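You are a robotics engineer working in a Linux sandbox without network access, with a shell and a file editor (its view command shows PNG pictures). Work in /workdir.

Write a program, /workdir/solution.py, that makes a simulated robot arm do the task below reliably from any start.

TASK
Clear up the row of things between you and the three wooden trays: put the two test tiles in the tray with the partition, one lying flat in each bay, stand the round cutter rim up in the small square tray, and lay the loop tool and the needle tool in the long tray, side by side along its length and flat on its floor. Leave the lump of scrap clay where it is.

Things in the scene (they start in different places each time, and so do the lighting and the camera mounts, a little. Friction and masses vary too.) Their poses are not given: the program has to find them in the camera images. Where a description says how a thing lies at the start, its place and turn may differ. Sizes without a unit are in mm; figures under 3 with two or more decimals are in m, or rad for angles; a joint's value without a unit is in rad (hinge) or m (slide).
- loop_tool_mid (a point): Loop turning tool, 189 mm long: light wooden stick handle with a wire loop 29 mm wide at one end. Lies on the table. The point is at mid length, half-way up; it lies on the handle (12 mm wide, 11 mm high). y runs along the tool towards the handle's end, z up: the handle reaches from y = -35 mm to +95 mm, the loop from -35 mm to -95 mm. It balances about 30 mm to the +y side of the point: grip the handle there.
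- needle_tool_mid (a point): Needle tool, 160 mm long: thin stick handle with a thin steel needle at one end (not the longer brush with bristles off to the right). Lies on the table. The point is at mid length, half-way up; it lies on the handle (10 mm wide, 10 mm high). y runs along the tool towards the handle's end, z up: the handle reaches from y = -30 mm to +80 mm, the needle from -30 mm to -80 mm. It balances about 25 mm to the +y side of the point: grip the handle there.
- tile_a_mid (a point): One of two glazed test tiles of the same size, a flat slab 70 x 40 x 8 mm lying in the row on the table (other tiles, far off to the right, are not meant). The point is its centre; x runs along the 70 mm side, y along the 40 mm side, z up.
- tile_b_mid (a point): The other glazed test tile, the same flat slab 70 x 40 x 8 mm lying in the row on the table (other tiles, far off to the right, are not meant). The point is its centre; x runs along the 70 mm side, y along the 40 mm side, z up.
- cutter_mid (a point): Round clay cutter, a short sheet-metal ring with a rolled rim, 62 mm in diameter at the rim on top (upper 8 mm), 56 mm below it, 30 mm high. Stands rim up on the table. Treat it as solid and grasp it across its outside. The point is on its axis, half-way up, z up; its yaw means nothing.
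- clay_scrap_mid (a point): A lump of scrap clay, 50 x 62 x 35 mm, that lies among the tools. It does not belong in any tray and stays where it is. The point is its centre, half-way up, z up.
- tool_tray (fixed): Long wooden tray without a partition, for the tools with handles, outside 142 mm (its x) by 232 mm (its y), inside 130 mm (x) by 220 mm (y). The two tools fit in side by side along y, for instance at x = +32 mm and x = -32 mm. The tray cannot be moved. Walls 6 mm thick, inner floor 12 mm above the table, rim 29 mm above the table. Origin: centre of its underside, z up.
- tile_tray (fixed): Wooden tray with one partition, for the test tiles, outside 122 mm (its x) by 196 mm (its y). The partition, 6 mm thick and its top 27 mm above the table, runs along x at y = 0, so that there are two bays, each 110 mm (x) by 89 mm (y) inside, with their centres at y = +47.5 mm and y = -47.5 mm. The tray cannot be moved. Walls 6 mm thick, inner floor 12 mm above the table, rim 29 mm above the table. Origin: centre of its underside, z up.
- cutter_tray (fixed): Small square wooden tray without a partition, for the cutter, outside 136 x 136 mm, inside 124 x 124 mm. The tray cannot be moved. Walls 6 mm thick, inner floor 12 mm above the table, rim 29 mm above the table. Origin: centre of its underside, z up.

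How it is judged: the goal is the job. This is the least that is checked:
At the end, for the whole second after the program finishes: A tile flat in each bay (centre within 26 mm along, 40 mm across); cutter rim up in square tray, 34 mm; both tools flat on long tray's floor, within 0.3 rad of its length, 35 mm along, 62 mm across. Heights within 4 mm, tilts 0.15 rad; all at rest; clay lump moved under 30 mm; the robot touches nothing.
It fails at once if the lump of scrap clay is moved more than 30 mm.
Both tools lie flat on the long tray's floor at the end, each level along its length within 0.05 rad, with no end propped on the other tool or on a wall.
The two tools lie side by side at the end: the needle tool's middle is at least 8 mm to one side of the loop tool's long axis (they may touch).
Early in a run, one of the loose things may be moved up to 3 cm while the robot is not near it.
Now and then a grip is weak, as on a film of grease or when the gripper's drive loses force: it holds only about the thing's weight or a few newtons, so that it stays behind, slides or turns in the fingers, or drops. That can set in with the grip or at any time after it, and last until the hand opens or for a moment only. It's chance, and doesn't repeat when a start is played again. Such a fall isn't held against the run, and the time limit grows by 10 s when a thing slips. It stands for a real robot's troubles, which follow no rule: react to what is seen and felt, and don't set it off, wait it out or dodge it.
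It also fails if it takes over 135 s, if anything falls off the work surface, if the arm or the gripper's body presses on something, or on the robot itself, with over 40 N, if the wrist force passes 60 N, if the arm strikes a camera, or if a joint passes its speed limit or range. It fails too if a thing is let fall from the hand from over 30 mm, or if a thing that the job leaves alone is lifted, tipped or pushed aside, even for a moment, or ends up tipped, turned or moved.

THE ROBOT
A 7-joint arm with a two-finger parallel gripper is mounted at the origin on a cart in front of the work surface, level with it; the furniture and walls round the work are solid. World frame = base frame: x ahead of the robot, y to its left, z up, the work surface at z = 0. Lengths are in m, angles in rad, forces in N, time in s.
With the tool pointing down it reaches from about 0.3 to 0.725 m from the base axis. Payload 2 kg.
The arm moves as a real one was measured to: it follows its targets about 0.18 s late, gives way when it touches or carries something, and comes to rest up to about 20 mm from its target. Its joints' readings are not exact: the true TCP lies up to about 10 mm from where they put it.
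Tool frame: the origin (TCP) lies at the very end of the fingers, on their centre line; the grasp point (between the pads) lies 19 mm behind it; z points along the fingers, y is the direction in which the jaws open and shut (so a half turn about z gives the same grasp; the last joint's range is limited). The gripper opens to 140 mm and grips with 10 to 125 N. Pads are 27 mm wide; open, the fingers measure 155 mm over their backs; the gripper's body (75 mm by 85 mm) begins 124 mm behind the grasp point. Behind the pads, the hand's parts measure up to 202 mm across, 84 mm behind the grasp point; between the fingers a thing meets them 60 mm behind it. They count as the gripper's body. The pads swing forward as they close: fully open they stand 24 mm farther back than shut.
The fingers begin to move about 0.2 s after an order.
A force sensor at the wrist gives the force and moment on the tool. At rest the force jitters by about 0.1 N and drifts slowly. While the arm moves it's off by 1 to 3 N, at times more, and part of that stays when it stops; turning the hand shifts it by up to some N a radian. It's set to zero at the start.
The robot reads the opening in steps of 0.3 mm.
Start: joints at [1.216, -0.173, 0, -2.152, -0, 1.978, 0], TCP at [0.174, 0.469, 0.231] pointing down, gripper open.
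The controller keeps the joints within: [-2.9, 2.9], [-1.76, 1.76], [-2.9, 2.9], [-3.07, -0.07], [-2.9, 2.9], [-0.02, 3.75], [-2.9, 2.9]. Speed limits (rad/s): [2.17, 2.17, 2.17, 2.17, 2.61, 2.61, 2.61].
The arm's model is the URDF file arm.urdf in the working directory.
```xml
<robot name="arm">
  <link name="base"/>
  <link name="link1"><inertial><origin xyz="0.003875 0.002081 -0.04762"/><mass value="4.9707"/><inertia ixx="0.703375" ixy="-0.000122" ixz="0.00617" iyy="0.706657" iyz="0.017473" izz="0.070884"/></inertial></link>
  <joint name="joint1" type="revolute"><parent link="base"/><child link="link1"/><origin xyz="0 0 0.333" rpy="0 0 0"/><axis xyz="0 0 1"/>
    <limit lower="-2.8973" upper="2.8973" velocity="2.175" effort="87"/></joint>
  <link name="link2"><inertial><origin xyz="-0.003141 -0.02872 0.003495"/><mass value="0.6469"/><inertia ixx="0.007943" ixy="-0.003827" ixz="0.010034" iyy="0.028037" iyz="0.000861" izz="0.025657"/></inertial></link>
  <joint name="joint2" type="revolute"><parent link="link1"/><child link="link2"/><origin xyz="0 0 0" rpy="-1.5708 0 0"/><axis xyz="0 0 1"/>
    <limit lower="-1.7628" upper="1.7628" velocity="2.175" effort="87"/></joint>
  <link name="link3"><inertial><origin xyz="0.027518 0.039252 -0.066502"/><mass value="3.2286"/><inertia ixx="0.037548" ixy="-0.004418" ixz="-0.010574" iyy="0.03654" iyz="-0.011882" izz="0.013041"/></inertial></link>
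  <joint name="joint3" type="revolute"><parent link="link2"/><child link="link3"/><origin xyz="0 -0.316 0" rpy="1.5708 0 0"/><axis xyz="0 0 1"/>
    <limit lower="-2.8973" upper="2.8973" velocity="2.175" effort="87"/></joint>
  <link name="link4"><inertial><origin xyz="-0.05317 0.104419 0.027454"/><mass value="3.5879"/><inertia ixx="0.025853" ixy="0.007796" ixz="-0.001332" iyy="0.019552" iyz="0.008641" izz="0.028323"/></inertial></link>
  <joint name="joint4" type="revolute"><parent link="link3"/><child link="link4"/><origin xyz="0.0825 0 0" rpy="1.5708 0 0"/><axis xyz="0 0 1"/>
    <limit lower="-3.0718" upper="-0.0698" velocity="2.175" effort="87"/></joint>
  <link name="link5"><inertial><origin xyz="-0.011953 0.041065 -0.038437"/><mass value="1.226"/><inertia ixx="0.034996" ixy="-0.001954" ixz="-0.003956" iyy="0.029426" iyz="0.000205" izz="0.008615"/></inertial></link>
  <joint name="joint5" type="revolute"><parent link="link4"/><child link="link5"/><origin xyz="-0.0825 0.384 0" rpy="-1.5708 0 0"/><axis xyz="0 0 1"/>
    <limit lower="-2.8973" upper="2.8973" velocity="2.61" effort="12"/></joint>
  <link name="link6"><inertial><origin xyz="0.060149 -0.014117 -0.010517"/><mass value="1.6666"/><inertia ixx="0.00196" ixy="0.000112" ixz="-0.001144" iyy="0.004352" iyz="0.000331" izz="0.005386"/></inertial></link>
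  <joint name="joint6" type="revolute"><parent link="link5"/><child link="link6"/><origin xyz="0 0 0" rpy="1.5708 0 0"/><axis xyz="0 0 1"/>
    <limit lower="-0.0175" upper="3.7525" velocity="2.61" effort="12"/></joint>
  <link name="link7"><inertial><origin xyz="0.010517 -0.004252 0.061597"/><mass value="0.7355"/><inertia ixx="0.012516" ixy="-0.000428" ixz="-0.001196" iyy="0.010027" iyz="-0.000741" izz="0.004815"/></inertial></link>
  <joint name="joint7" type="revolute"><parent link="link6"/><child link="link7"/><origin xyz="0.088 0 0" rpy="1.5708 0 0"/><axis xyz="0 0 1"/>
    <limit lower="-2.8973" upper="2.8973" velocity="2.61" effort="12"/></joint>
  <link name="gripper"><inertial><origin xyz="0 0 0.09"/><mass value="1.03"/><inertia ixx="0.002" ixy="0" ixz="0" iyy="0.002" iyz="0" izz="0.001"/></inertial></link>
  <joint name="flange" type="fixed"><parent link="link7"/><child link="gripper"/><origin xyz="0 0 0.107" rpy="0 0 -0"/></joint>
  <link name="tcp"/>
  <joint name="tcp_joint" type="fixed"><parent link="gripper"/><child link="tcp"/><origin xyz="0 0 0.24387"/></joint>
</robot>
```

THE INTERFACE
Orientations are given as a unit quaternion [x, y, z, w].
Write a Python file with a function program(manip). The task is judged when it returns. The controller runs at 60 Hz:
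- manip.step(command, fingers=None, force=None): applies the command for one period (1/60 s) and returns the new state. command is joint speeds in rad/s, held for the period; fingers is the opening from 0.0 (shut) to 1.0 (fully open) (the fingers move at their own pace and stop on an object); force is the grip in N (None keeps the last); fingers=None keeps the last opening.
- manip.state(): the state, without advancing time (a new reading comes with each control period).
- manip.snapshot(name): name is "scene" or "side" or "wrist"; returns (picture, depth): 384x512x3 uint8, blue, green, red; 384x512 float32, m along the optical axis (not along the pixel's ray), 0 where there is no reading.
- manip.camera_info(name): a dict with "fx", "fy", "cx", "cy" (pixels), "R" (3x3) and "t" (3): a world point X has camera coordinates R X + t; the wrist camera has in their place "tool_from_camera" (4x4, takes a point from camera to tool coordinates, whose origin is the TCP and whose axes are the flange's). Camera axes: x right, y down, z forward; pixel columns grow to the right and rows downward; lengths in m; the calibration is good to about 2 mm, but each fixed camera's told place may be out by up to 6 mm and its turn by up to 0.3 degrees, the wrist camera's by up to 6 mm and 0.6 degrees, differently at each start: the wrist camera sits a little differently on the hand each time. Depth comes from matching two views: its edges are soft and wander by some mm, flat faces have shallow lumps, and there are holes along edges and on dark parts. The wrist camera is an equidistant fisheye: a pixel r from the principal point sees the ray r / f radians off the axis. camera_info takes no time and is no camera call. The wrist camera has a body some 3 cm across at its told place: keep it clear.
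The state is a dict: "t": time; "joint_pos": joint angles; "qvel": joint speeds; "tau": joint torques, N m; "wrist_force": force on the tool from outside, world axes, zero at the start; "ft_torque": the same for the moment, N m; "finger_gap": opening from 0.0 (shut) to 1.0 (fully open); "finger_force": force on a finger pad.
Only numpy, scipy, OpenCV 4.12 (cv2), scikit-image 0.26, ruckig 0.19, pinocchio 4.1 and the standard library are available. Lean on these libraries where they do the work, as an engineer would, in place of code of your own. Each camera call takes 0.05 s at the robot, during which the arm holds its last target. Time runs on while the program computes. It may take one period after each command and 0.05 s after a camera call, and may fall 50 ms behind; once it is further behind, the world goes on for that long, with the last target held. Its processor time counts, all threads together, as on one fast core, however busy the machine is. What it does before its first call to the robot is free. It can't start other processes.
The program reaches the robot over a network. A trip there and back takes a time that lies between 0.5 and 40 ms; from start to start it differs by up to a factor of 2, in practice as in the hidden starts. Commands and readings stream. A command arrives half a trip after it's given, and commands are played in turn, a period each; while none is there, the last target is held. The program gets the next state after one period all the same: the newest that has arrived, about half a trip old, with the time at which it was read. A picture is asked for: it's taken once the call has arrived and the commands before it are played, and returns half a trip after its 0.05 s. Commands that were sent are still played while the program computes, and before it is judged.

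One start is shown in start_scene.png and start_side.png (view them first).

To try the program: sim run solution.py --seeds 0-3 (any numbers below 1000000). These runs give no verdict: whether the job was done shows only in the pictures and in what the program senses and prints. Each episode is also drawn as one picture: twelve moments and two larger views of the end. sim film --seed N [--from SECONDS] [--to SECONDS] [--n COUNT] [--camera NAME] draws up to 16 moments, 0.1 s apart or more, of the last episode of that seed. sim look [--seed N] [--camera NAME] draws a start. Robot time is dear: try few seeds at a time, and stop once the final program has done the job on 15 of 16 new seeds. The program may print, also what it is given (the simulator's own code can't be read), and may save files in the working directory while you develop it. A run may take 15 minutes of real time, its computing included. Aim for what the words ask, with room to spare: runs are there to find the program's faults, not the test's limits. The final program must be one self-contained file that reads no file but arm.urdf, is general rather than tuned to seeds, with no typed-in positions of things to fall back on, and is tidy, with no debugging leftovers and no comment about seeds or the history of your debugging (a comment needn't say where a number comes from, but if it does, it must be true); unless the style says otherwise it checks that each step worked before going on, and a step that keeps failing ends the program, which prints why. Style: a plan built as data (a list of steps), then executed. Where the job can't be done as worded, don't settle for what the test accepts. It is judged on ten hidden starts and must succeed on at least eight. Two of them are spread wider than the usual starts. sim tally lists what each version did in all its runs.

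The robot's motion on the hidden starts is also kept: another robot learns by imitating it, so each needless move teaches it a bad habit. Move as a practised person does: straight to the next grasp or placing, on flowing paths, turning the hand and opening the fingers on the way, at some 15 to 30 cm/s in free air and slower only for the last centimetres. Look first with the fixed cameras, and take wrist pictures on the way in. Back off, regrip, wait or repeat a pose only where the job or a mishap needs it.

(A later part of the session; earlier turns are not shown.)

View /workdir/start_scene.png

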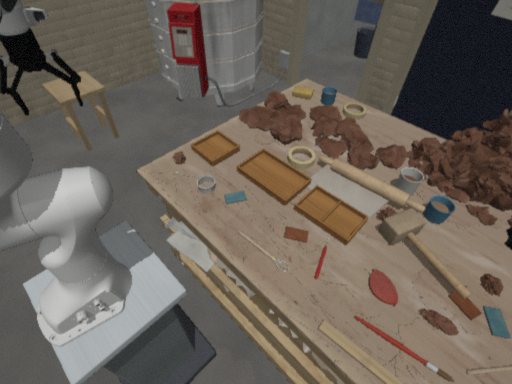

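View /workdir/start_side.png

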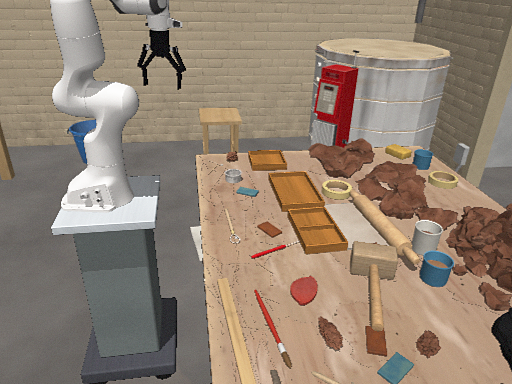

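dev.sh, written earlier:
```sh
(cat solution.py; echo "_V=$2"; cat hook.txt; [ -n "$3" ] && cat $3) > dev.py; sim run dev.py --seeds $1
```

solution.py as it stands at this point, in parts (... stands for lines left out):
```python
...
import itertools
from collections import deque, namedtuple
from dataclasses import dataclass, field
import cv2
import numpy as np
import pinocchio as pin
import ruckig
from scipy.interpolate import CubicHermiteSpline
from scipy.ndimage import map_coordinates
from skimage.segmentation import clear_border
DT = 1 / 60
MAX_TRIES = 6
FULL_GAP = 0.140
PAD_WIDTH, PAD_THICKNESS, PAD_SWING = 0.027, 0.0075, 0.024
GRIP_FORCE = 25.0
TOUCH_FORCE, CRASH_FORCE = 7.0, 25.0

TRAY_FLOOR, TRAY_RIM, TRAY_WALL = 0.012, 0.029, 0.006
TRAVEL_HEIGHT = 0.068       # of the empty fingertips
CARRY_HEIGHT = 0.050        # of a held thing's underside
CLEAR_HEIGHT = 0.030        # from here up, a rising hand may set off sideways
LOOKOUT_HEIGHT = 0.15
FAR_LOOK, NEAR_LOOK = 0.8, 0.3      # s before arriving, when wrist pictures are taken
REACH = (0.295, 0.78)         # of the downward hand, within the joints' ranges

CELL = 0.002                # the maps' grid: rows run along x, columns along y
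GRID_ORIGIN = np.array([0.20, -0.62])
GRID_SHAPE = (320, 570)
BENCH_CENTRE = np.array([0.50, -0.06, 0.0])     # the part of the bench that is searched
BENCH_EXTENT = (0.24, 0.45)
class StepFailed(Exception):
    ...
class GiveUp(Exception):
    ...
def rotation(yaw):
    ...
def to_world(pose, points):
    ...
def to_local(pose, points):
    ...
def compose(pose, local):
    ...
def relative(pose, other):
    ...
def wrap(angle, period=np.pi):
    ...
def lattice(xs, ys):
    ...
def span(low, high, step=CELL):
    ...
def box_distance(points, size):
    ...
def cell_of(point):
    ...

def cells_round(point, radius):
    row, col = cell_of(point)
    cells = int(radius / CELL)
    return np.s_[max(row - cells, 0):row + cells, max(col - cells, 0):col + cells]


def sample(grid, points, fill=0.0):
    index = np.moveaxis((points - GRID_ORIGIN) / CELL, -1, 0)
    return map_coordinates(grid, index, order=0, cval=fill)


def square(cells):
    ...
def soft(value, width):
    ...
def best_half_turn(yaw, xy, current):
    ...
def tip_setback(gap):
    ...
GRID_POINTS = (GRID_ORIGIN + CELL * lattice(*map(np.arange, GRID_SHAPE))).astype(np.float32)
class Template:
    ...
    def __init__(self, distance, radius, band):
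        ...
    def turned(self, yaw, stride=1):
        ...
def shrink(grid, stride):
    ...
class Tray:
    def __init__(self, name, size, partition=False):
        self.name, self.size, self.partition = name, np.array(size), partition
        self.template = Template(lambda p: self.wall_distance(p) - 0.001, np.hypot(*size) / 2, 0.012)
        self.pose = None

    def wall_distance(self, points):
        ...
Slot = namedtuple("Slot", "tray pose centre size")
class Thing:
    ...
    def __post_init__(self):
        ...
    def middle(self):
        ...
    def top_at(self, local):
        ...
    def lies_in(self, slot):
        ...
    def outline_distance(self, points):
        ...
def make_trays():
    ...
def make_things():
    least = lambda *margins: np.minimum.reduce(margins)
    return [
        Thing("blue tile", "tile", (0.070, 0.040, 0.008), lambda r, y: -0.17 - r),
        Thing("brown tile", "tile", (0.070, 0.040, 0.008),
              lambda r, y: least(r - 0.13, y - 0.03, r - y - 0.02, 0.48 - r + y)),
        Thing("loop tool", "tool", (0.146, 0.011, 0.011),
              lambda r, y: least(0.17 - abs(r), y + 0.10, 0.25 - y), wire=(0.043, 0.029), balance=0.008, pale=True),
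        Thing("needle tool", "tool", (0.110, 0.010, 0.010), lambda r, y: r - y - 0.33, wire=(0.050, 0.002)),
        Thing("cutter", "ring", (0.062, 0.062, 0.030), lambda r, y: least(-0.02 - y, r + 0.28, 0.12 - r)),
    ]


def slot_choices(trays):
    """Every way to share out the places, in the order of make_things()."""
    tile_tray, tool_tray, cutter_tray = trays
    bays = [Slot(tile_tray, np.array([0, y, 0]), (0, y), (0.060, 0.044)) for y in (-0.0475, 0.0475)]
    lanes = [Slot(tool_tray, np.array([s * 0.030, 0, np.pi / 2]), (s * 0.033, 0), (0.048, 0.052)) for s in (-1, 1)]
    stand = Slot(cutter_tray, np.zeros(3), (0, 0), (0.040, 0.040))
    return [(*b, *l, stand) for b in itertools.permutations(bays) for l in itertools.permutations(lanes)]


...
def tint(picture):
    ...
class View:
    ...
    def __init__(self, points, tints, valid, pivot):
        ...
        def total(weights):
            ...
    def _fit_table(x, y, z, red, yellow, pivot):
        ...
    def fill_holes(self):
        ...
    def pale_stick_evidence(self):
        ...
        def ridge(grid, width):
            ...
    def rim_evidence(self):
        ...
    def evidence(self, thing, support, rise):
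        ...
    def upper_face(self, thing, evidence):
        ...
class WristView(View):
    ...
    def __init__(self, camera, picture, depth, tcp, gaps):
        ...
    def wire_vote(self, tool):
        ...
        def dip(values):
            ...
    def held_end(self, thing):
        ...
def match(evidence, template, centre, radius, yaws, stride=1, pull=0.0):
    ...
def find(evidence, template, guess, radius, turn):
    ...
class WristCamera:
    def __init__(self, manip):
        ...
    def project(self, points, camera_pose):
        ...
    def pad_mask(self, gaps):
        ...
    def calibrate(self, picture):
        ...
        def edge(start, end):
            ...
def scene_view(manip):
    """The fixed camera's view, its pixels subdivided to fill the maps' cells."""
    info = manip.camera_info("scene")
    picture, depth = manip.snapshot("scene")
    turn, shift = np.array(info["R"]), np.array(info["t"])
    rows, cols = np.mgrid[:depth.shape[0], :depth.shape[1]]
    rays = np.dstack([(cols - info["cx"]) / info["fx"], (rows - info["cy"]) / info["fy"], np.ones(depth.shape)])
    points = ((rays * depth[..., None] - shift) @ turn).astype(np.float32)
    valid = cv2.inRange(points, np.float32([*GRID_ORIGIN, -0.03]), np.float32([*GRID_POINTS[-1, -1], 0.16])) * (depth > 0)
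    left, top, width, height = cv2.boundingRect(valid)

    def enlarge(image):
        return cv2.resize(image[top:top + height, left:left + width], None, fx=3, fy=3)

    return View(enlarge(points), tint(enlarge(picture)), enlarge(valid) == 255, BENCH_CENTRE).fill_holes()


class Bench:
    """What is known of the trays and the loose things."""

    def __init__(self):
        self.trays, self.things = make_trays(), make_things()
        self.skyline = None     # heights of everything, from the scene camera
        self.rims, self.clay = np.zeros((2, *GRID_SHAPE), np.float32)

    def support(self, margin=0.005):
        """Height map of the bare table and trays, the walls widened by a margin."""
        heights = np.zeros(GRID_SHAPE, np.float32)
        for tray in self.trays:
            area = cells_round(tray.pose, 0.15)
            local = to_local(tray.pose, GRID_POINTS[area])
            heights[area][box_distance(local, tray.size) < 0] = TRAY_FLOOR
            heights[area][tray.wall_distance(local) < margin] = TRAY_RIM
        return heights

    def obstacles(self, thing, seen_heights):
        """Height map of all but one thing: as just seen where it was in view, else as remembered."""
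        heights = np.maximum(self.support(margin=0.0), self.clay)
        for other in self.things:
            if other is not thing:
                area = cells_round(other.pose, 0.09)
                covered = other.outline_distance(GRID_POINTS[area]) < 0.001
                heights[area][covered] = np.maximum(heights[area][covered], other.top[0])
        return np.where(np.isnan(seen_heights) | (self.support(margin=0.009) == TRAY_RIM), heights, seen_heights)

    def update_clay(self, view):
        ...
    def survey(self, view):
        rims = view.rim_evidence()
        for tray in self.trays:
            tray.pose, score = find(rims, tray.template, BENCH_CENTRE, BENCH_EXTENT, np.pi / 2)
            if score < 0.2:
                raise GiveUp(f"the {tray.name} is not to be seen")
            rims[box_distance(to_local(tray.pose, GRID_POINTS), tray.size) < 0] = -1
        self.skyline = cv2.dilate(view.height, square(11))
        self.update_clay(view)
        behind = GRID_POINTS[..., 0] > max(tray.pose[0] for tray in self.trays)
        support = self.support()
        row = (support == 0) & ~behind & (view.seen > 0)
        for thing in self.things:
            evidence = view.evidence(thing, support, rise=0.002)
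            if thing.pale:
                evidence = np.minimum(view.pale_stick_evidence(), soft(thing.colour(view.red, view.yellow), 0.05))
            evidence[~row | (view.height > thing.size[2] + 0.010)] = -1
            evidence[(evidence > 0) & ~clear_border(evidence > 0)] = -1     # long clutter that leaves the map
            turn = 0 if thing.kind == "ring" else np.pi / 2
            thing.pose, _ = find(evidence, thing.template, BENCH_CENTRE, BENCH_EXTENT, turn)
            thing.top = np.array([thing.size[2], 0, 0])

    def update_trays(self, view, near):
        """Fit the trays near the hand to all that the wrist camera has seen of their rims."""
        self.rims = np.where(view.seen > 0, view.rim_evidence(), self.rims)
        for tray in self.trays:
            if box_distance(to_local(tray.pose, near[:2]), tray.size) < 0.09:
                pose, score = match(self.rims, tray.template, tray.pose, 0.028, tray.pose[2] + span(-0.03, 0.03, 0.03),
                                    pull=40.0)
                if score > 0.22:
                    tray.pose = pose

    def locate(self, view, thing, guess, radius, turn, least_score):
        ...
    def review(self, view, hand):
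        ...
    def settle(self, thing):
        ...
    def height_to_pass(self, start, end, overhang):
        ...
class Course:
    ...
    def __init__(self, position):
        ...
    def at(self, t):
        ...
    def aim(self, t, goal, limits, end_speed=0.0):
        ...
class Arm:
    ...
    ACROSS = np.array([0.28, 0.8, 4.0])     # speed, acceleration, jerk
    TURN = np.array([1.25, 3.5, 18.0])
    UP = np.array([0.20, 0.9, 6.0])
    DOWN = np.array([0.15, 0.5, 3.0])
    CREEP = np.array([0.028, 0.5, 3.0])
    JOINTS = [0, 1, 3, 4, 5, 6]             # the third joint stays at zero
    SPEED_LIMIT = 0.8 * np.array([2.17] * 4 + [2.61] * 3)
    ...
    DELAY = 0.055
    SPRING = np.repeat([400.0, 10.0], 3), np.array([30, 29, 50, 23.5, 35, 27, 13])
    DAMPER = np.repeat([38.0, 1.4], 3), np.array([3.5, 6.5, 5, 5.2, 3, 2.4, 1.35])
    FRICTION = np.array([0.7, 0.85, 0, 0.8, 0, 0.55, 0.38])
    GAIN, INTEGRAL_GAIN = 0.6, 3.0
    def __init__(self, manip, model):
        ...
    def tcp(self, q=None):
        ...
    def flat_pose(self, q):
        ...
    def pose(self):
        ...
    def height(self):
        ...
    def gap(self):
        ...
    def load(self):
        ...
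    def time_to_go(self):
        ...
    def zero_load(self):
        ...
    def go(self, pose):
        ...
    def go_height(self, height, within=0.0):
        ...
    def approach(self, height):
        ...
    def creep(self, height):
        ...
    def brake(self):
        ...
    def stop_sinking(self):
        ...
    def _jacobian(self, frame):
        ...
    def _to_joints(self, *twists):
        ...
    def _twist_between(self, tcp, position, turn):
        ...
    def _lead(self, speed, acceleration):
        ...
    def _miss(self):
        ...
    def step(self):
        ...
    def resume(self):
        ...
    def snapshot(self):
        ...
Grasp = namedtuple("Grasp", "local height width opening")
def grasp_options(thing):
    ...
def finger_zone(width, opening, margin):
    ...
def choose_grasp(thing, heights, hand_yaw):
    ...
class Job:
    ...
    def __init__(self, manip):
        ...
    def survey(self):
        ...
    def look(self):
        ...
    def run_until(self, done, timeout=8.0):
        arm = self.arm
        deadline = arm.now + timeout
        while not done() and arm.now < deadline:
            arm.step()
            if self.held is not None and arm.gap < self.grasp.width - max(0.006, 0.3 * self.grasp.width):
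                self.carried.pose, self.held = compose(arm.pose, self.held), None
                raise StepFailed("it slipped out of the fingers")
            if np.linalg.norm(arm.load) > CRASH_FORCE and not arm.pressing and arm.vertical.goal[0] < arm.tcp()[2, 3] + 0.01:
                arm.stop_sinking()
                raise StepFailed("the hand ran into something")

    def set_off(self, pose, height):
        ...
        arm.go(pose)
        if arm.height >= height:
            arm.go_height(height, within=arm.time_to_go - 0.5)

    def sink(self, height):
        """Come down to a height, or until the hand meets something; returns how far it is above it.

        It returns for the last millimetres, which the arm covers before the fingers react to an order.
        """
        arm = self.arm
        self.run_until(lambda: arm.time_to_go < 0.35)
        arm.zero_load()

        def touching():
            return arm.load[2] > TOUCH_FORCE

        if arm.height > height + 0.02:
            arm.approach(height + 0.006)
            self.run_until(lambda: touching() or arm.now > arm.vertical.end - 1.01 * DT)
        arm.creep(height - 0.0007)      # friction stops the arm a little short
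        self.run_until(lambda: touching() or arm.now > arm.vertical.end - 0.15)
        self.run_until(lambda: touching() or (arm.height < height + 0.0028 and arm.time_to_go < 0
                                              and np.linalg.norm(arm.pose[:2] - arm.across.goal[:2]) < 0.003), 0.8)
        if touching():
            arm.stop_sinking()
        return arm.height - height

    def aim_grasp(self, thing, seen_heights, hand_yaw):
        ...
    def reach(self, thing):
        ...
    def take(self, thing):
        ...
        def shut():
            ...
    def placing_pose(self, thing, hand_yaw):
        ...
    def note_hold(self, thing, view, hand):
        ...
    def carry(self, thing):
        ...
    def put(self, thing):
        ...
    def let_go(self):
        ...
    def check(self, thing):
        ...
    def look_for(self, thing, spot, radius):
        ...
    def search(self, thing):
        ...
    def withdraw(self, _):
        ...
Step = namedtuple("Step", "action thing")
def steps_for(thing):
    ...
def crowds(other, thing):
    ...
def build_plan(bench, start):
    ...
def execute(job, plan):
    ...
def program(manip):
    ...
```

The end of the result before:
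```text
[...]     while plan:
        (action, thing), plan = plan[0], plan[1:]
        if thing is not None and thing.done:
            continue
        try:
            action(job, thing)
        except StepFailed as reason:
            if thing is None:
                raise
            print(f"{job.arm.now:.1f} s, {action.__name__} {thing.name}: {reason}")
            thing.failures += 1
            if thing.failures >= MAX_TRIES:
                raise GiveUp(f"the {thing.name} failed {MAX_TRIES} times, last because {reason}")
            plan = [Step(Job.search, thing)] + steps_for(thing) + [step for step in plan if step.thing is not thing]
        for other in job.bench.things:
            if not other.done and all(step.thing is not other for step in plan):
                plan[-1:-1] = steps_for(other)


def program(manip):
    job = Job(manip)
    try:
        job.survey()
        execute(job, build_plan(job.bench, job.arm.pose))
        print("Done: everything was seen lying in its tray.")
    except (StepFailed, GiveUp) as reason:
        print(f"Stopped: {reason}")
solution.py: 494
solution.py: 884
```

```bash
cd /workdir; python - <<'E'
exec(open('ed.py').read())
rep("""            if np.linalg.norm(arm.load) > CRASH_FORCE and not arm.pressing and arm.vertical.goal[0] < arm.tcp()[2, 3] + 0.01:
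""","""            rising = arm.vertical.goal[0] > arm.tcp()[2, 3] + 0.01
            if np.linalg.norm(arm.load) > CRASH_FORCE and not (arm.pressing or rising):
""")
between("    valid = cv2.inRange","    left, top","""    low, high = np.float32([*GRID_ORIGIN, -0.03]), np.float32([*GRID_POINTS[-1, -1], 0.16])
    valid = cv2.inRange(points, low, high) * (depth > 0)
""")
rep("    least = lambda *margins: np.minimum.reduce(margins)\n","    def least(*margins):\n        return np.minimum.reduce(margins)\n\n")
rep("[(*b, *l, stand) for b in itertools.permutations(bays) for l in itertools.permutations(lanes)]","[(*tiles, *tools, stand)\n            for tiles in itertools.permutations(bays) for tools in itertools.permutations(lanes)]")
rep("def sample(grid, points, fill=0.0):","def sample(grid, points):");rep("order=0, cval=fill)","order=0)")
rep("REACH = (0.295, 0.78)         #","REACH = (0.295, 0.78)       #")
rep("        self.pose = None\n","        self.pose = None\n        self.confirmed = False      # its pose has been corrected from the wrist camera\n")
rep("                    tray.pose = pose\n","                    tray.pose, tray.confirmed = pose, True\n")
rep("""        return np.where(np.isnan(seen_heights) | (self.support(margin=0.009) == TRAY_RIM), heights, seen_heights)""","""        # A wall looks thicker than it is, so beside one the model is better than the picture.
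        by_wall = self.support(0.009, [tray for tray in self.trays if tray.confirmed]) == TRAY_RIM
        return np.where(np.isnan(seen_heights) | by_wall, heights, seen_heights)""")
rep("def support(self, margin=0.005):","def support(self, margin=0.005, trays=None):")
rep("""        for tray in self.trays:
            area = cells_round(tray.pose""","""        for tray in self.trays if trays is None else trays:
            area = cells_round(tray.pose""")
rep('''        It returns for the last millimetres, which the arm covers before the fingers react to an order.''','''        It returns a little early: the arm covers the last millimetres before the fingers react to an order.''')
save()
E
sed -n 356,845p solution.py | head -c 29000
```

```bash
cd /workdir; cat > lost.txt <<'E'
_s=Job.survey
def _sv(self):
    _s(self);t=self.bench.things[2];t.pose=np.array([.42,-.3 if t.pose[1]>-.05 else .2,.3])
Job.survey=_sv
E
bash dev.sh 12-12 0 lost.txt; bash dev.sh 14-14 0;  bash dev.sh 9-9 0
```

```text
        self.world_from_camera = tcp @ camera.mount
        self.points = cv2.transform(camera.rays * depth[..., None], self.world_from_camera[:3].astype(np.float32))
        dark = cv2.cvtColor(picture, cv2.COLOR_BGR2GRAY) < 70
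        links = np.where(depth > 0, depth < 0.18, dark).astype(np.uint8)
        hand = cv2.morphologyEx(links, cv2.MORPH_OPEN, square(3)) | camera.pad_mask(gaps)
        self.clear = cv2.dilate(hand, square(7)) == 0
        self.tints = tint(picture)
        self.steepness = cv2.morphologyEx(depth, cv2.MORPH_GRADIENT, square(3))
        fringe = (cv2.dilate(hand, square(19)) > 0) & (self.steepness > 0.008)
        super().__init__(self.points, self.tints, self.clear & ~fringe & (depth > 0), tcp[:3, 3])

    def wire_vote(self, tool):
        """Compare the two ends of a handle for a thin, steel-grey ridge beyond them."""
        half, vote = tool.size[0] / 2, 0.0
        reach = tool.wire[1] / 2 + 0.004
        across = span(-reach - 0.005, reach + 0.005, 0.0005)

        def dip(values):
            """How far each sample lies below those 5 mm to both sides of it."""
            return np.minimum(values[:, :-20], values[:, 20:]) - values[:, 10:-10]

        for end in (-1, 1):
            local = lattice(end * span(half + 0.010, half + tool.wire[0] - 0.008), across)
            z = tool.top_at(local) - tool.size[2] / 2 + self.table_z
            pixels = self.camera.project(np.dstack([to_world(tool.pose, local), z]), self.world_from_camera)
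            clear, yellow, depth = (map_coordinates(image, pixels, order=0)
                                    for image in (self.clear, self.tints[1], self.depth))
            usable = (clear.mean(1) > 0.8) & (np.median(yellow, 1) > self.table_tint[1] - 0.06)
            wire = ((dip(yellow) > 0.045) & (dip(depth) > 0.0008) & clear[:, 10:-10]).any(1)
            vote += end * np.sum(wire[usable] - 0.3) / len(wire)
        return vote

    def held_end(self, thing):
        """How far a held thing sticks out on the camera's side, if it lies about level."""
        near = self.clear & (self.steepness < 0.006) & (self.depth > 0) & (self.depth < 0.26)
        x, y, z = ((self.points[near] - self.tcp[:3, 3]) @ self.tcp[:3, :3]).T
        red, yellow = (channel[near] - table for channel, table in zip(self.tints, self.table_tint))
        on_it = (abs(y) < thing.size[1] / 2) & (abs(z) < 0.03) & (thing.colour(red, yellow) > 0)
        out, z = -x[on_it], z[on_it]
        root = (out > 0.012) & (out < 0.035)
        if root.sum() < 30:
            return None
        line = np.polyfit(out[root], z[root], 1)
        counts, edges = np.histogram(out[abs(np.polyval(line, out) - z) < 0.005], span(0.018, 0.130))
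        counts = np.convolve(counts, np.ones(3) / 3, "same")
        thin = counts[1:] < 0.3 * counts[1:5].max()
        if abs(line[0]) > 0.25 or thin[0] or not thin.any():
            return None
        return edges[1 + np.argmax(thin)] + 0.001


def match(evidence, template, centre, radius, yaws, stride=1, pull=0.0):
    """Best pose of a template within a radius of a point, and its score (1 at best).

    `pull` (score per m squared) favours the centre where the evidence leaves a direction open.
    """
    rows, cols = len(template.kernel) // 2 + 2 * (np.ones(2) * radius / CELL / 2 + 1).astype(int)
    row, col = cell_of(centre)
    shift = np.float32([[1, 0, cols - col], [0, 1, rows - row]])
    window = shrink(cv2.warpAffine(evidence, shift, (2 * cols + 1, 2 * rows + 1), flags=cv2.INTER_NEAREST), stride)
    scores = np.array([cv2.matchTemplate(window, template.turned(yaw, stride), cv2.TM_CCORR) for yaw in yaws])
    offsets = lattice(*(stride * CELL * (np.arange(n) - n // 2) for n in scores.shape[1:]))
    scores -= pull * (offsets ** 2).sum(-1)
    best = np.unravel_index(np.argmax(scores), scores.shape)
    peak = np.array(best, float)
    for axis, index in enumerate(best):
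        if 0 < index < scores.shape[axis] - 1:
            before, at, after = np.moveaxis(scores, axis, -1)[best[:axis] + best[axis + 1:]][index - 1:index + 2]
            peak[axis] += 0.5 * (after - before) / max(2 * at - before - after, 1e-9)
    xy = GRID_ORIGIN + CELL * (np.array([row, col]) + stride * (peak[1:] - np.array(scores.shape[1:]) // 2))
    return np.r_[xy, np.interp(peak[0], np.arange(len(yaws)), yaws)], float(scores[best])


def find(evidence, template, guess, radius, turn):
    """Coarse, then fine search round a guessed pose."""
    if turn > 0.1:
        yaws = guess[2] + span(-turn, turn, 0.1)
        guess, _ = match(evidence, template, guess, radius, yaws, stride=2)
        radius, turn = 0.008, 0.08
    return match(evidence, template, guess, radius, guess[2] + span(-turn, turn, 0.04))


class WristCamera:
    def __init__(self, manip):
        self.info = manip.camera_info("wrist")
        self.mount = np.array(self.info["tool_from_camera"], float)
        rows, cols = np.mgrid[:384, :512]
        x, y = (cols - self.info["cx"]) / self.info["fx"], (rows - self.info["cy"]) / self.info["fy"]
        angle = np.maximum(np.hypot(x, y), 1e-9)
        stretch = np.tan(angle) / angle
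        self.rays = np.dstack([x * stretch, y * stretch, np.ones_like(x)]).astype(np.float32)

    def project(self, points, camera_pose):
        """Rows and columns at which a camera at that pose sees points."""
        x, y, z = np.moveaxis((points - camera_pose[:3, 3]) @ camera_pose[:3, :3], -1, 0)
        off_axis = np.maximum(np.hypot(x, y), 1e-9)
        scale = np.arctan2(off_axis, z) / off_axis
        return np.array([self.info["cy"] + self.info["fy"] * scale * y, self.info["cx"] + self.info["fx"] * scale * x])

    def pad_mask(self, gaps):
        """The pixels that the pads cover as they move between the given openings."""
        mask = np.zeros(self.rays.shape[:2], np.uint8)
        for side in (-1, 1):
            corners = np.array([(x * PAD_WIDTH / 2, side * (gap / 2 + y), z - tip_setback(gap)) for gap in gaps
                                for x in (-1, 1) for y in (0, PAD_THICKNESS) for z in (0.002, -0.03, -0.06)])
            pixels = np.rint(self.project(corners, self.mount)[::-1].T).astype(np.int32, order="C")
            cv2.fillConvexPoly(mask, cv2.convexHull(pixels), 1)
        return mask

    def calibrate(self, picture):
        """Correct the camera's place on the hand from the outline of the open fingertips."""
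        grey = picture.mean(2)
        mount = self.mount.copy()

        def edge(start, end):
            line = np.linspace(start, end, 100)
            shade = map_coordinates(grey, self.project(line, mount), order=1)
            level = (np.median(shade[:10]) + shade.min()) / 2
            i = max(1, np.argmax(shade < level))
            return line[i - 1] + (line[i] - line[i - 1]) * (shade[i - 1] - level) / (shade[i - 1] - shade[i] + 1e-9)

        side, half, tip = -PAD_WIDTH / 2, FULL_GAP / 2, -PAD_SWING
        for _ in range(3):
            faces = [np.median([edge([x, s * (half - 0.014), tip], [x, s * (half + 0.014), tip])[1]
                                for x in span(-0.006, 0.006)]) for s in (-1, 1)]
            scale = FULL_GAP / (faces[1] - faces[0])
            mount[:3, 3] = [side, 0, tip] + scale * (mount[:3, 3] - [side, np.mean(faces), tip])
            mount[0, 3] += side - np.mean([edge([2 * side, s * (half + y), tip], [0, s * (half + y), tip])[0]
                                           for s in (-1, 1) for y in (0.002, 0.003, 0.004)])
        if np.linalg.norm(mount[:3, 3] - self.mount[:3, 3]) < 0.013:
            self.mount = mount
            self.mount[2, 3] -= 0.0018      # the outline's bias, found by touching the table


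def scene_view(manip):
    """The fixed camera's view, its pixels subdivided to fill the maps' cells."""
    info = manip.camera_info("scene")
    picture, depth = manip.snapshot("scene")
    turn, shift = np.array(info["R"]), np.array(info["t"])
    rows, cols = np.mgrid[:depth.shape[0], :depth.shape[1]]
    rays = np.dstack([(cols - info["cx"]) / info["fx"], (rows - info["cy"]) / info["fy"], np.ones(depth.shape)])
    points = ((rays * depth[..., None] - shift) @ turn).astype(np.float32)
    low, high = np.float32([*GRID_ORIGIN, -0.03]), np.float32([*GRID_POINTS[-1, -1], 0.16])
    valid = cv2.inRange(points, low, high) * (depth > 0)
    left, top, width, height = cv2.boundingRect(valid)

    def enlarge(image):
        return cv2.resize(image[top:top + height, left:left + width], None, fx=3, fy=3)

    return View(enlarge(points), tint(enlarge(picture)), enlarge(valid) == 255, BENCH_CENTRE).fill_holes()


class Bench:
    """What is known of the trays and the loose things."""

    def __init__(self):
        self.trays, self.things = make_trays(), make_things()
        self.skyline = None     # heights of everything, from the scene camera
        self.rims, self.clay = np.zeros((2, *GRID_SHAPE), np.float32)

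    def support(self, margin=0.005, trays=None):
        """Height map of the bare table and trays, the walls widened by a margin."""
        heights = np.zeros(GRID_SHAPE, np.float32)
        for tray in self.trays if trays is None else trays:
            area = cells_round(tray.pose, 0.15)
            local = to_local(tray.pose, GRID_POINTS[area])
            heights[area][box_distance(local, tray.size) < 0] = TRAY_FLOOR
            heights[area][tray.wall_distance(local) < margin] = TRAY_RIM
        return heights

    def obstacles(self, thing, seen_heights):
        """Height map of all but one thing: as just seen where it was in view, else as remembered."""
        heights = np.maximum(self.support(margin=0.0), self.clay)
        for other in self.things:
            if other is not thing:
                area = cells_round(other.pose, 0.09)
                covered = other.outline_distance(GRID_POINTS[area]) < 0.001
                heights[area][covered] = np.maximum(heights[area][covered], other.top[0])
        # A wall looks thicker than it is, so beside one the model is better than the picture.
        by_wall = self.support(0.009, [tray for tray in self.trays if tray.confirmed]) == TRAY_RIM
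        return np.where(np.isnan(seen_heights) | by_wall, heights, seen_heights)

    def update_clay(self, view):
        clay = (view.red > 0.06) & (view.height > 0.015) & (view.height < 0.045) & (self.support(0.012) == 0)
        self.clay = np.where(view.seen > 0, view.height * clay, self.clay)

    def survey(self, view):
        rims = view.rim_evidence()
        for tray in self.trays:
            tray.pose, score = find(rims, tray.template, BENCH_CENTRE, BENCH_EXTENT, np.pi / 2)
            if score < 0.2:
                raise GiveUp(f"the {tray.name} is not to be seen")
            rims[box_distance(to_local(tray.pose, GRID_POINTS), tray.size) < 0] = -1
        self.skyline = cv2.dilate(view.height, square(11))
        self.update_clay(view)
        behind = GRID_POINTS[..., 0] > max(tray.pose[0] for tray in self.trays)
        support = self.support()
        row = (support == 0) & ~behind & (view.seen > 0)
        for thing in self.things:
            evidence = view.evidence(thing, support, rise=0.002)
            if thing.pale:
                evidence = np.minimum(view.pale_stick_evidence(), soft(thing.colour(view.red, view.yellow), 0.05))
            evidence[~row | (view.height > thing.size[2] + 0.010)] = -1
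            evidence[(evidence > 0) & ~clear_border(evidence > 0)] = -1     # long clutter that leaves the map
            turn = 0 if thing.kind == "ring" else np.pi / 2
            thing.pose, _ = find(evidence, thing.template, BENCH_CENTRE, BENCH_EXTENT, turn)
            thing.top = np.array([thing.size[2], 0, 0])

    def update_trays(self, view, near):
        """Fit the trays near the hand to all that the wrist camera has seen of their rims."""
        self.rims = np.where(view.seen > 0, view.rim_evidence(), self.rims)
        for tray in self.trays:
            if box_distance(to_local(tray.pose, near[:2]), tray.size) < 0.09:
                pose, score = match(self.rims, tray.template, tray.pose, 0.028, tray.pose[2] + span(-0.03, 0.03, 0.03),
                                    pull=40.0)
                if score > 0.22:
                    tray.pose, tray.confirmed = pose, True

    def locate(self, view, thing, guess, radius, turn, least_score):
        """Update a thing's pose from a wrist view, if it is found there near the guess."""
        evidence = view.evidence(thing, self.support(), rise=0.0035)
        if radius > 0.06:
            evidence[view.seen == 0] = -0.7     # in a wide search a blind strip must not pass for the thing
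        pose, score = find(evidence, thing.template, guess, radius, 0 if thing.kind == "ring" else turn)
        in_sight = np.mean(sample(evidence, to_world(pose, thing.probes)) > 0)
        if score < least_score or in_sight < 0.2 or np.any(abs(pose - BENCH_CENTRE)[:2] > BENCH_EXTENT):
            return False
        thing.pose = pose
        thing.top = view.upper_face(thing, evidence)
        if thing.kind == "tool" and abs(thing.top[1]) < 0.06:
            thing.wire_vote += view.wire_vote(thing)
        return True

    def review(self, view, hand):
        """Notice if a mishap has disturbed something that was already in its tray."""
        for thing in self.things:
            if (thing.done and np.linalg.norm(thing.pose[:2] - hand[:2]) < 0.18
                    and self.locate(view, thing, thing.pose, 0.03, 0.4, 0.55)):
                thing.done = thing.lies_in(thing.slot)

    def settle(self, thing):
        """Mark a thing done if it lies in its slot, or in its twin's while that is free."""
        for twin in self.things:
            if twin.kind == thing.kind and not twin.done and thing.lies_in(twin.slot):
                thing.slot, twin.slot, thing.done = twin.slot, thing.slot, True
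                return

    def height_to_pass(self, start, end, overhang):
        """A travel height that clears the fixed clutter on a straight way."""
        way = np.linspace(start, end, 16)
        points = np.array([to_world(pose, lattice(span(-overhang, overhang, 0.01), [0])) for pose in way])
        return float(sample(self.skyline, points).max()) + 0.02


# ---------------------------------------------------------------- moving

class Course:
    """A jerk-limited motion in time whose goal can be changed under way."""

    def __init__(self, position):
        self.goal = np.array(position, float)
        self.planner = ruckig.Ruckig(len(self.goal))
        self.trajectory, self.start, self.end = None, 0.0, 0.0

    def at(self, t):
        if t >= self.end:
            return np.array([self.goal, 0 * self.goal, 0 * self.goal])
        return np.array(self.trajectory.at_time(max(t - self.start, 0.0)))

    def aim(self, t, goal, limits, end_speed=0.0):
        """Head for a goal; with no goal, stop as soon as the limits allow."""
        order = ruckig.InputParameter(len(self.goal))
        order.current_position, order.current_velocity, order.current_acceleration = self.at(t).tolist()
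        order.max_velocity, order.max_acceleration, order.max_jerk = np.asarray(limits).tolist()
        order.synchronization = ruckig.Synchronization.Phase
        if goal is None:
            order.control_interface = ruckig.ControlInterface.Velocity
        else:
            order.target_position, order.target_velocity = list(goal), [end_speed] * len(goal)
        self.trajectory = ruckig.Trajectory(len(self.goal))
        try:
            self.planner.calculate(order, self.trajectory)
        except ruckig.RuckigError:
            order.synchronization = ruckig.Synchronization.No
            self.planner.calculate(order, self.trajectory)
        self.start, self.end = t, t + self.trajectory.duration
        self.goal = np.array(self.trajectory.at_time(self.trajectory.duration)[0])


class Arm:
    """Keeps the hand pointing down on two courses: across the table, and in height."""

    ACROSS = np.array([0.28, 0.8, 4.0])     # speed, acceleration, jerk
    TURN = np.array([1.25, 3.5, 18.0])
    UP = np.array([0.20, 0.9, 6.0])
    DOWN = np.array([0.15, 0.5, 3.0])
    CREEP = np.array([0.028, 0.5, 3.0])
    JOINTS = [0, 1, 3, 4, 5, 6]             # the third joint stays at zero
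    SPEED_LIMIT = 0.8 * np.array([2.17] * 4 + [2.61] * 3)
    # The arm acts as a delayed spring and damper (at the flange and in the joints) with dry
    # friction; these figures were fitted to a logged motion. The target is led to make up for it.
    DELAY = 0.055
    SPRING = np.repeat([400.0, 10.0], 3), np.array([30, 29, 50, 23.5, 35, 27, 13])
    DAMPER = np.repeat([38.0, 1.4], 3), np.array([3.5, 6.5, 5, 5.2, 3, 2.4, 1.35])
    FRICTION = np.array([0.7, 0.85, 0, 0.8, 0, 0.55, 0.38])
    GAIN, INTEGRAL_GAIN = 0.6, 3.0

    def __init__(self, manip, model):
        self.manip, self.model, self.data = manip, model, model.createData()
        self.frame, self.flange = model.getFrameId("tcp"), model.getFrameId("gripper")
        self.state = manip.state()
        self.path_q = np.array(self.state["joint_pos"], float)
        self.target_q = self.path_q.copy()
        self.trim = np.zeros(7)
        self.now = self.state["t"]
        self.recent = deque([(self.now, self.path_q)], maxlen=20)
        self.across, self.vertical = Course(self.pose), Course([self.tcp()[2, 3]])
        self.trip = 0.0                     # the network's round trip, timed at each picture
        self.table_z = 0.0                  # the table's height by the joints' readings
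        self.opening = FULL_GAP
        self.pressing = False
        self.forces = deque([self.state["wrist_force"]], maxlen=3)
        self.rest_force = np.zeros(3)

    def tcp(self, q=None):
        pin.framesForwardKinematics(self.model, self.data, np.asarray(self.state["joint_pos"] if q is None else q))
        return self.data.oMf[self.frame].homogeneous.copy()

    def flat_pose(self, q):
        tcp = self.tcp(q)
        about = q[0] - q[6]
        return np.r_[tcp[:2, 3], about + wrap(np.arctan2(tcp[1, 0], tcp[0, 0]) - about, 2 * np.pi)]

    @property
    def pose(self):
        return self.flat_pose(self.state["joint_pos"])

    @property
    def height(self):
        return self.tcp()[2, 3] - self.table_z

    @property
    def gap(self):
        return self.state["finger_gap"] * FULL_GAP

    @property
    def load(self):
        return np.median(self.forces, axis=0) - self.rest_force

    @property
    def time_to_go(self):
        return self.across.end - self.now

    def zero_load(self):
        self.rest_force = np.median(self.forces, axis=0)

    def go(self, pose):
        if not REACH[0] < np.hypot(*pose[:2]) < REACH[1]:
            raise StepFailed("the place is out of reach")
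        position, speed, _ = self.across.at(self.now)
        heading = abs(pose[:2] - position[:2]) + abs(speed[:2]) * 0.5 + 1e-6
        share = np.maximum(heading / np.linalg.norm(heading), 0.6)
        self.across.aim(self.now, pose, np.c_[np.outer(self.ACROSS, share), self.TURN])

    def go_height(self, height, within=0.0):
        """Rise or sink to a height above the table, taking about `within` s if that is longer."""
        z = height + self.table_z
        way = z - self.vertical.at(self.now)[0, 0]
        limits = (self.UP if way > 0 else self.DOWN).copy()
        if within > 0:
            limits[0] = np.clip(abs(way) / within, 0.05, limits[0])
        self.vertical.aim(self.now, [z], limits[:, None])

    def approach(self, height):
        """Sink so as to pass through a height at creeping speed."""
        self.vertical.aim(self.now, [height + self.table_z], self.DOWN[:, None], -self.CREEP[0])

    def creep(self, height):
        self.vertical.aim(self.now, [height + self.table_z], self.CREEP[:, None])

    def brake(self):
        self.across.aim(self.now, None, 1.5 * np.c_[self.ACROSS, self.ACROSS, self.TURN])

    def stop_sinking(self):
        self.vertical = Course([self.tcp()[2, 3]])
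        self.pressing = True

    def _jacobian(self, frame):
        return pin.computeFrameJacobian(self.model, self.data, self.path_q, frame, pin.LOCAL_WORLD_ALIGNED)

    def _to_joints(self, *twists):
        joints = np.zeros((len(twists), 7))
        joints[:, self.JOINTS] = np.linalg.solve(self._jacobian(self.frame)[:, self.JOINTS], np.transpose(twists)).T
        return joints

    def _twist_between(self, tcp, position, turn):
        return np.r_[position - tcp[:3, 3], pin.log3(turn @ tcp[:3, :3].T)]

    def _lead(self, speed, acceleration):
        """The offset of the target from the path at which the arm's spring drives it along the path."""
        jacobian = self._jacobian(self.flange)
        spring, damper = (jacobian.T * at_flange @ jacobian + np.diag(in_joints)
                          for at_flange, in_joints in (self.SPRING, self.DAMPER))
        inertial = (pin.rnea(self.model, self.data, self.path_q, speed, acceleration)
                    - pin.computeGeneralizedGravity(self.model, self.data, self.path_q))
        return np.linalg.solve(spring, damper @ speed + inertial + self.FRICTION * np.tanh(speed / 0.02))

    def _miss(self):
        """How far the hand is from where the path has had time to bring it, as joint angles."""
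        times, joints = zip(*self.recent)
        moment = self.state["t"] - self.DELAY - self.trip
        due = self.tcp(np.array([np.interp(moment, times, q) for q in np.transpose(joints)]))
        return self._to_joints(self._twist_between(self.tcp(), due[:3, 3], due[:3, :3]))[0]

    def step(self):
        """One control period. Time lost to a picture is made up over the next few."""
        late = self.state["t"] - self.now
        self.now += DT + np.clip(late, 0, DT)
        (flat, *flat_rates), (z, *z_rates) = self.across.at(self.now), self.vertical.at(self.now)
        down = pin.rpy.rpyToMatrix(np.pi, 0.0, flat[2])
        advance = self._twist_between(self.tcp(self.path_q), np.r_[flat[:2], z], down)
        rates = [np.r_[rate[:2], z_rate, 0, 0, rate[2]] for rate, z_rate in zip(flat_rates, z_rates)]
        advance, speed, acceleration = self._to_joints(advance, *rates)
        self.path_q = self.path_q + advance
        self.recent.append((self.state["t"] + DT, self.path_q))
        miss = self._miss()
        if not self.pressing and np.linalg.norm(flat_rates[0][:2]) < 0.1:
            self.trim = np.clip(self.trim + self.INTEGRAL_GAIN * DT * np.clip(miss, -0.008, 0.008), -0.03, 0.03)
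        wanted = self.path_q + self._lead(speed, acceleration) + self.GAIN * miss + self.trim
        wanted = np.clip(wanted, self.model.lowerPositionLimit + 0.02, self.model.upperPositionLimit - 0.02)
        command = np.clip(0.7 * (wanted - self.target_q) / DT + 0.3 * speed, -self.SPEED_LIMIT, self.SPEED_LIMIT)
        self.target_q += command * DT
        self.state = self.manip.step(command, self.opening / FULL_GAP, GRIP_FORCE)
        self.forces.append(self.state["wrist_force"])

    def resume(self):
        """Pick up the clock after a time at rest."""
        self.state = self.manip.state()
        self.now = self.state["t"]

    def snapshot(self):
        """A wrist picture, and the joint angles at the moment it was taken."""
        before = self.state
        picture, depth = self.manip.snapshot("wrist")
        self.state = after = self.manip.state()
        self.trip += 0.5 * (np.clip(after["t"] - before["t"] - 0.05, 0, 0.05) - self.trip)
        motion = CubicHermiteSpline([before["t"], max(after["t"], before["t"] + 1e-3)],
                                    [before["joint_pos"], after["joint_pos"]], [before["qvel"], after["qvel"]])
        return picture, depth, motion(max(after["t"] - 0.05, before["t"]))


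# ---------------------------------------------------------------- grasps

# The hand's flat pose in the thing's frame, the fingertips' height, the width gripped and the opening.
Grasp = namedtuple("Grasp", "local height width opening")


def grasp_options(thing):
    """(cost, local pose, width) for each way to take hold of a thing."""
    length, width, _ = thing.size
    if thing.kind == "ring":
        return [(0, np.array([0, 0, turn]), width) for turn in np.arange(12) * np.pi / 12]
    centre = -np.sign(thing.wire_vote) * thing.balance
    shifts = (0, -0.009, 0.009, -0.018, 0.018) + ((-0.03, 0.03, -0.042, 0.042) if thing.kind == "tool" else ())
    options = [(abs(shift) * 50, np.array([centre + shift, 0, 0]), width) for shift in shifts]
    if thing.kind == "tile":
        options.append((1.2, np.array([0, 0, np.pi / 2]), length))
    return options


def finger_zone(width, opening, margin):
    """Points, in the hand's flat frame, that the fingers cover as they come down and close."""
    out = span(width / 2 + 0.005, opening / 2 + PAD_THICKNESS + margin)
    return lattice(span(-PAD_WIDTH / 2 - margin, PAD_WIDTH / 2 + margin), np.r_[-out, out]).reshape(-1, 2)


def choose_grasp(thing, heights, hand_yaw):
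    """The most central grasp, with the least turn, at which the fingers have room."""
    depth = 0.022 if thing.kind == "ring" else thing.size[2] - 0.001
    ranked = []
    for cost, local, width in grasp_options(thing):
        hand = compose(thing.pose, local)
        contacts = to_world(local, [[0, -width / 2], [0, width / 2]])
        top = thing.top_at(contacts).min()
        repeats = sum(np.allclose(local, tried, atol=0.004) for tried in thing.failed_grasps)
        for room in (0.011, 0.006, 0.0035):
            opening = width + 2 * room
            floor, around = (np.sort(sample(heights, to_world(hand, finger_zone(width, opening, margin))))[-6]
                             for margin in (0.002, 0.006))
            height = max(top - depth, floor - 0.0015, 0.001)
```

```text
seed 12: ran (41.79 s, 0.25 s of it while the program computed)
  peaks (forces smoothed over 0.04 s; joint_speed as a share of its limit): {'wrist_N': 5.22, 'joint_speed': 0.54}
  printed:
    [0.61, 0.63, 0.5, 0.89, 0.86, 0.45, 0.85, 0.45]
    4.1 took cutter loc[0.    0.    0.785] h8.0 at5.5 gap58.7 op84 F25 pressFalse uh9.1
    7.5 ok err [2. 0.] top [42.  0.  0.] vote 0.0
    10.2 took brown tile loc[0. 0. 0.] h1.0 at0.3 gap38.5 op62 F25 pressFalse uh1.6
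    14.1 ok err [3. 2.] top [20.  0.  0.] vote 0.0
    17.0 took blue tile loc[0. 0. 0.] h1.0 at0.7 gap38.5 op62 F25 pressFalse uh2.0
    20.2 ok err [ 0. -0.] top [20.  0.  0.] vote 0.0
    21.5 s, reach loop tool: it is not where it was last seen
    28.8 took loop tool loc[0.008 0.    0.   ] h1.0 at2.0 gap9.2 op33 F26 pressFalse uh2.0
    33.5 ok err [4. 3.] top [23.  0.  0.] vote -3.9
    36.5 took needle tool loc[0. 0. 0.] h1.0 at1.3 gap8.5 op32 F27 pressFalse uh1.4
       vote #29 0.11 (had -0.30)
    39.8 ok err [-0.  1.] top [22.  0.  0.] vote -0.8
    Done: everything was seen lying in its tray.
    trip 0.0 file 2806
seed 12 drawn, picture: /workdir/pics/film_50_12.png
1 run
seed 14: ran (36.28 s, 0.22 s of it while the program computed)
  peaks (forces smoothed over 0.04 s; joint_speed as a share of its limit): {'wrist_N': 6.14, 'joint_speed': 0.8}
  printed:
    [0.58, 0.48, 0.64, 0.89, 0.86, 0.73, 0.77, 0.37]
    3.3 took cutter loc[0.    0.    0.785] h8.0 at5.3 gap58.3 op84 F25 pressFalse uh9.0
    8.0 ok err [ 2. -1.] top [42.  0.  0.] vote 0.0
    11.4 took brown tile loc[0. 0. 0.] h1.0 at1.2 gap38.5 op62 F25 pressFalse uh2.5
    15.1 ok err [-0.  0.] top [20.  0.  0.] vote 0.0
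    18.1 took blue tile loc[0. 0. 0.] h1.0 at0.1 gap38.5 op62 F25 pressFalse uh1.4
    21.4 ok err [-2.  1.] top [20.  0.  0.] vote 0.0
    24.7 took needle tool loc[0. 0. 0.] h1.0 at1.5 gap8.5 op32 F26 pressFalse uh1.6
    28.6 ok err [0. 2.] top [22.  0.  0.] vote 2.1
    31.3 took loop tool loc[-0.008  0.     0.   ] h1.0 at1.3 gap9.2 op33 F26 pressFalse uh1.4
    34.4 ok err [ 1. 22.] top [23.  0.  0.] vote 1.0
    Done: everything was seen lying in its tray.
    trip 0.0 file 2829
seed 14 drawn, picture: /workdir/pics/film_51_14.png
1 run
seed 9: ran (36.68 s, 0.27 s of it while the program computed)
  peaks (forces smoothed over 0.04 s; joint_speed as a share of its limit): {'wrist_N': 5.9, 'joint_speed': 0.71}
  printed:
    [0.59, 0.48, 0.65, 0.86, 0.85, 0.73, 0.81, 0.66]
    3.8 took needle tool loc[0. 0. 0.] h1.0 at2.1 gap8.5 op32 F27 pressFalse uh2.1
    6.9 ok err [ 0. -1.] top [22.  0.  0.] vote 2.2
    9.8 took blue tile loc[0. 0. 0.] h1.5 at1.2 gap38.2 op62 F25 pressFalse uh2.6
    13.0 ok err [3. 2.] top [20.  0.  0.] vote 0.0
    15.7 took brown tile loc[0. 0. 0.] h1.2 at0.3 gap38.2 op62 F25 pressFalse uh1.7
    18.8 ok err [-2.  1.] top [20.  0.  0.] vote 0.0
    21.7 took cutter loc[0. 0. 0.] h8.0 at5.4 gap57.6 op84 F25 pressFalse uh9.1
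    24.9 ok err [ 2. -3.] top [42.  0.  0.] vote 0.0
    27.6 took loop tool loc[-0.008  0.     0.   ] h1.0 at1.8 gap9.2 op33 F26 pressFalse uh1.8
    27.9 s, carry loop tool: it slipped out of the fingers
    30.3 took loop tool loc[-0.008  0.     0.   ] h1.0 at0.1 gap9.2 op33 F26 pressFalse uh1.0
    34.7 ok err [-0.  1.] top [23.  0.  0.] vote 2.3
    Done: everything was seen lying in its tray.
    trip 0.001 file 2852
seed 9 drawn, picture: /workdir/pics/film_52_9.png
1 run
```

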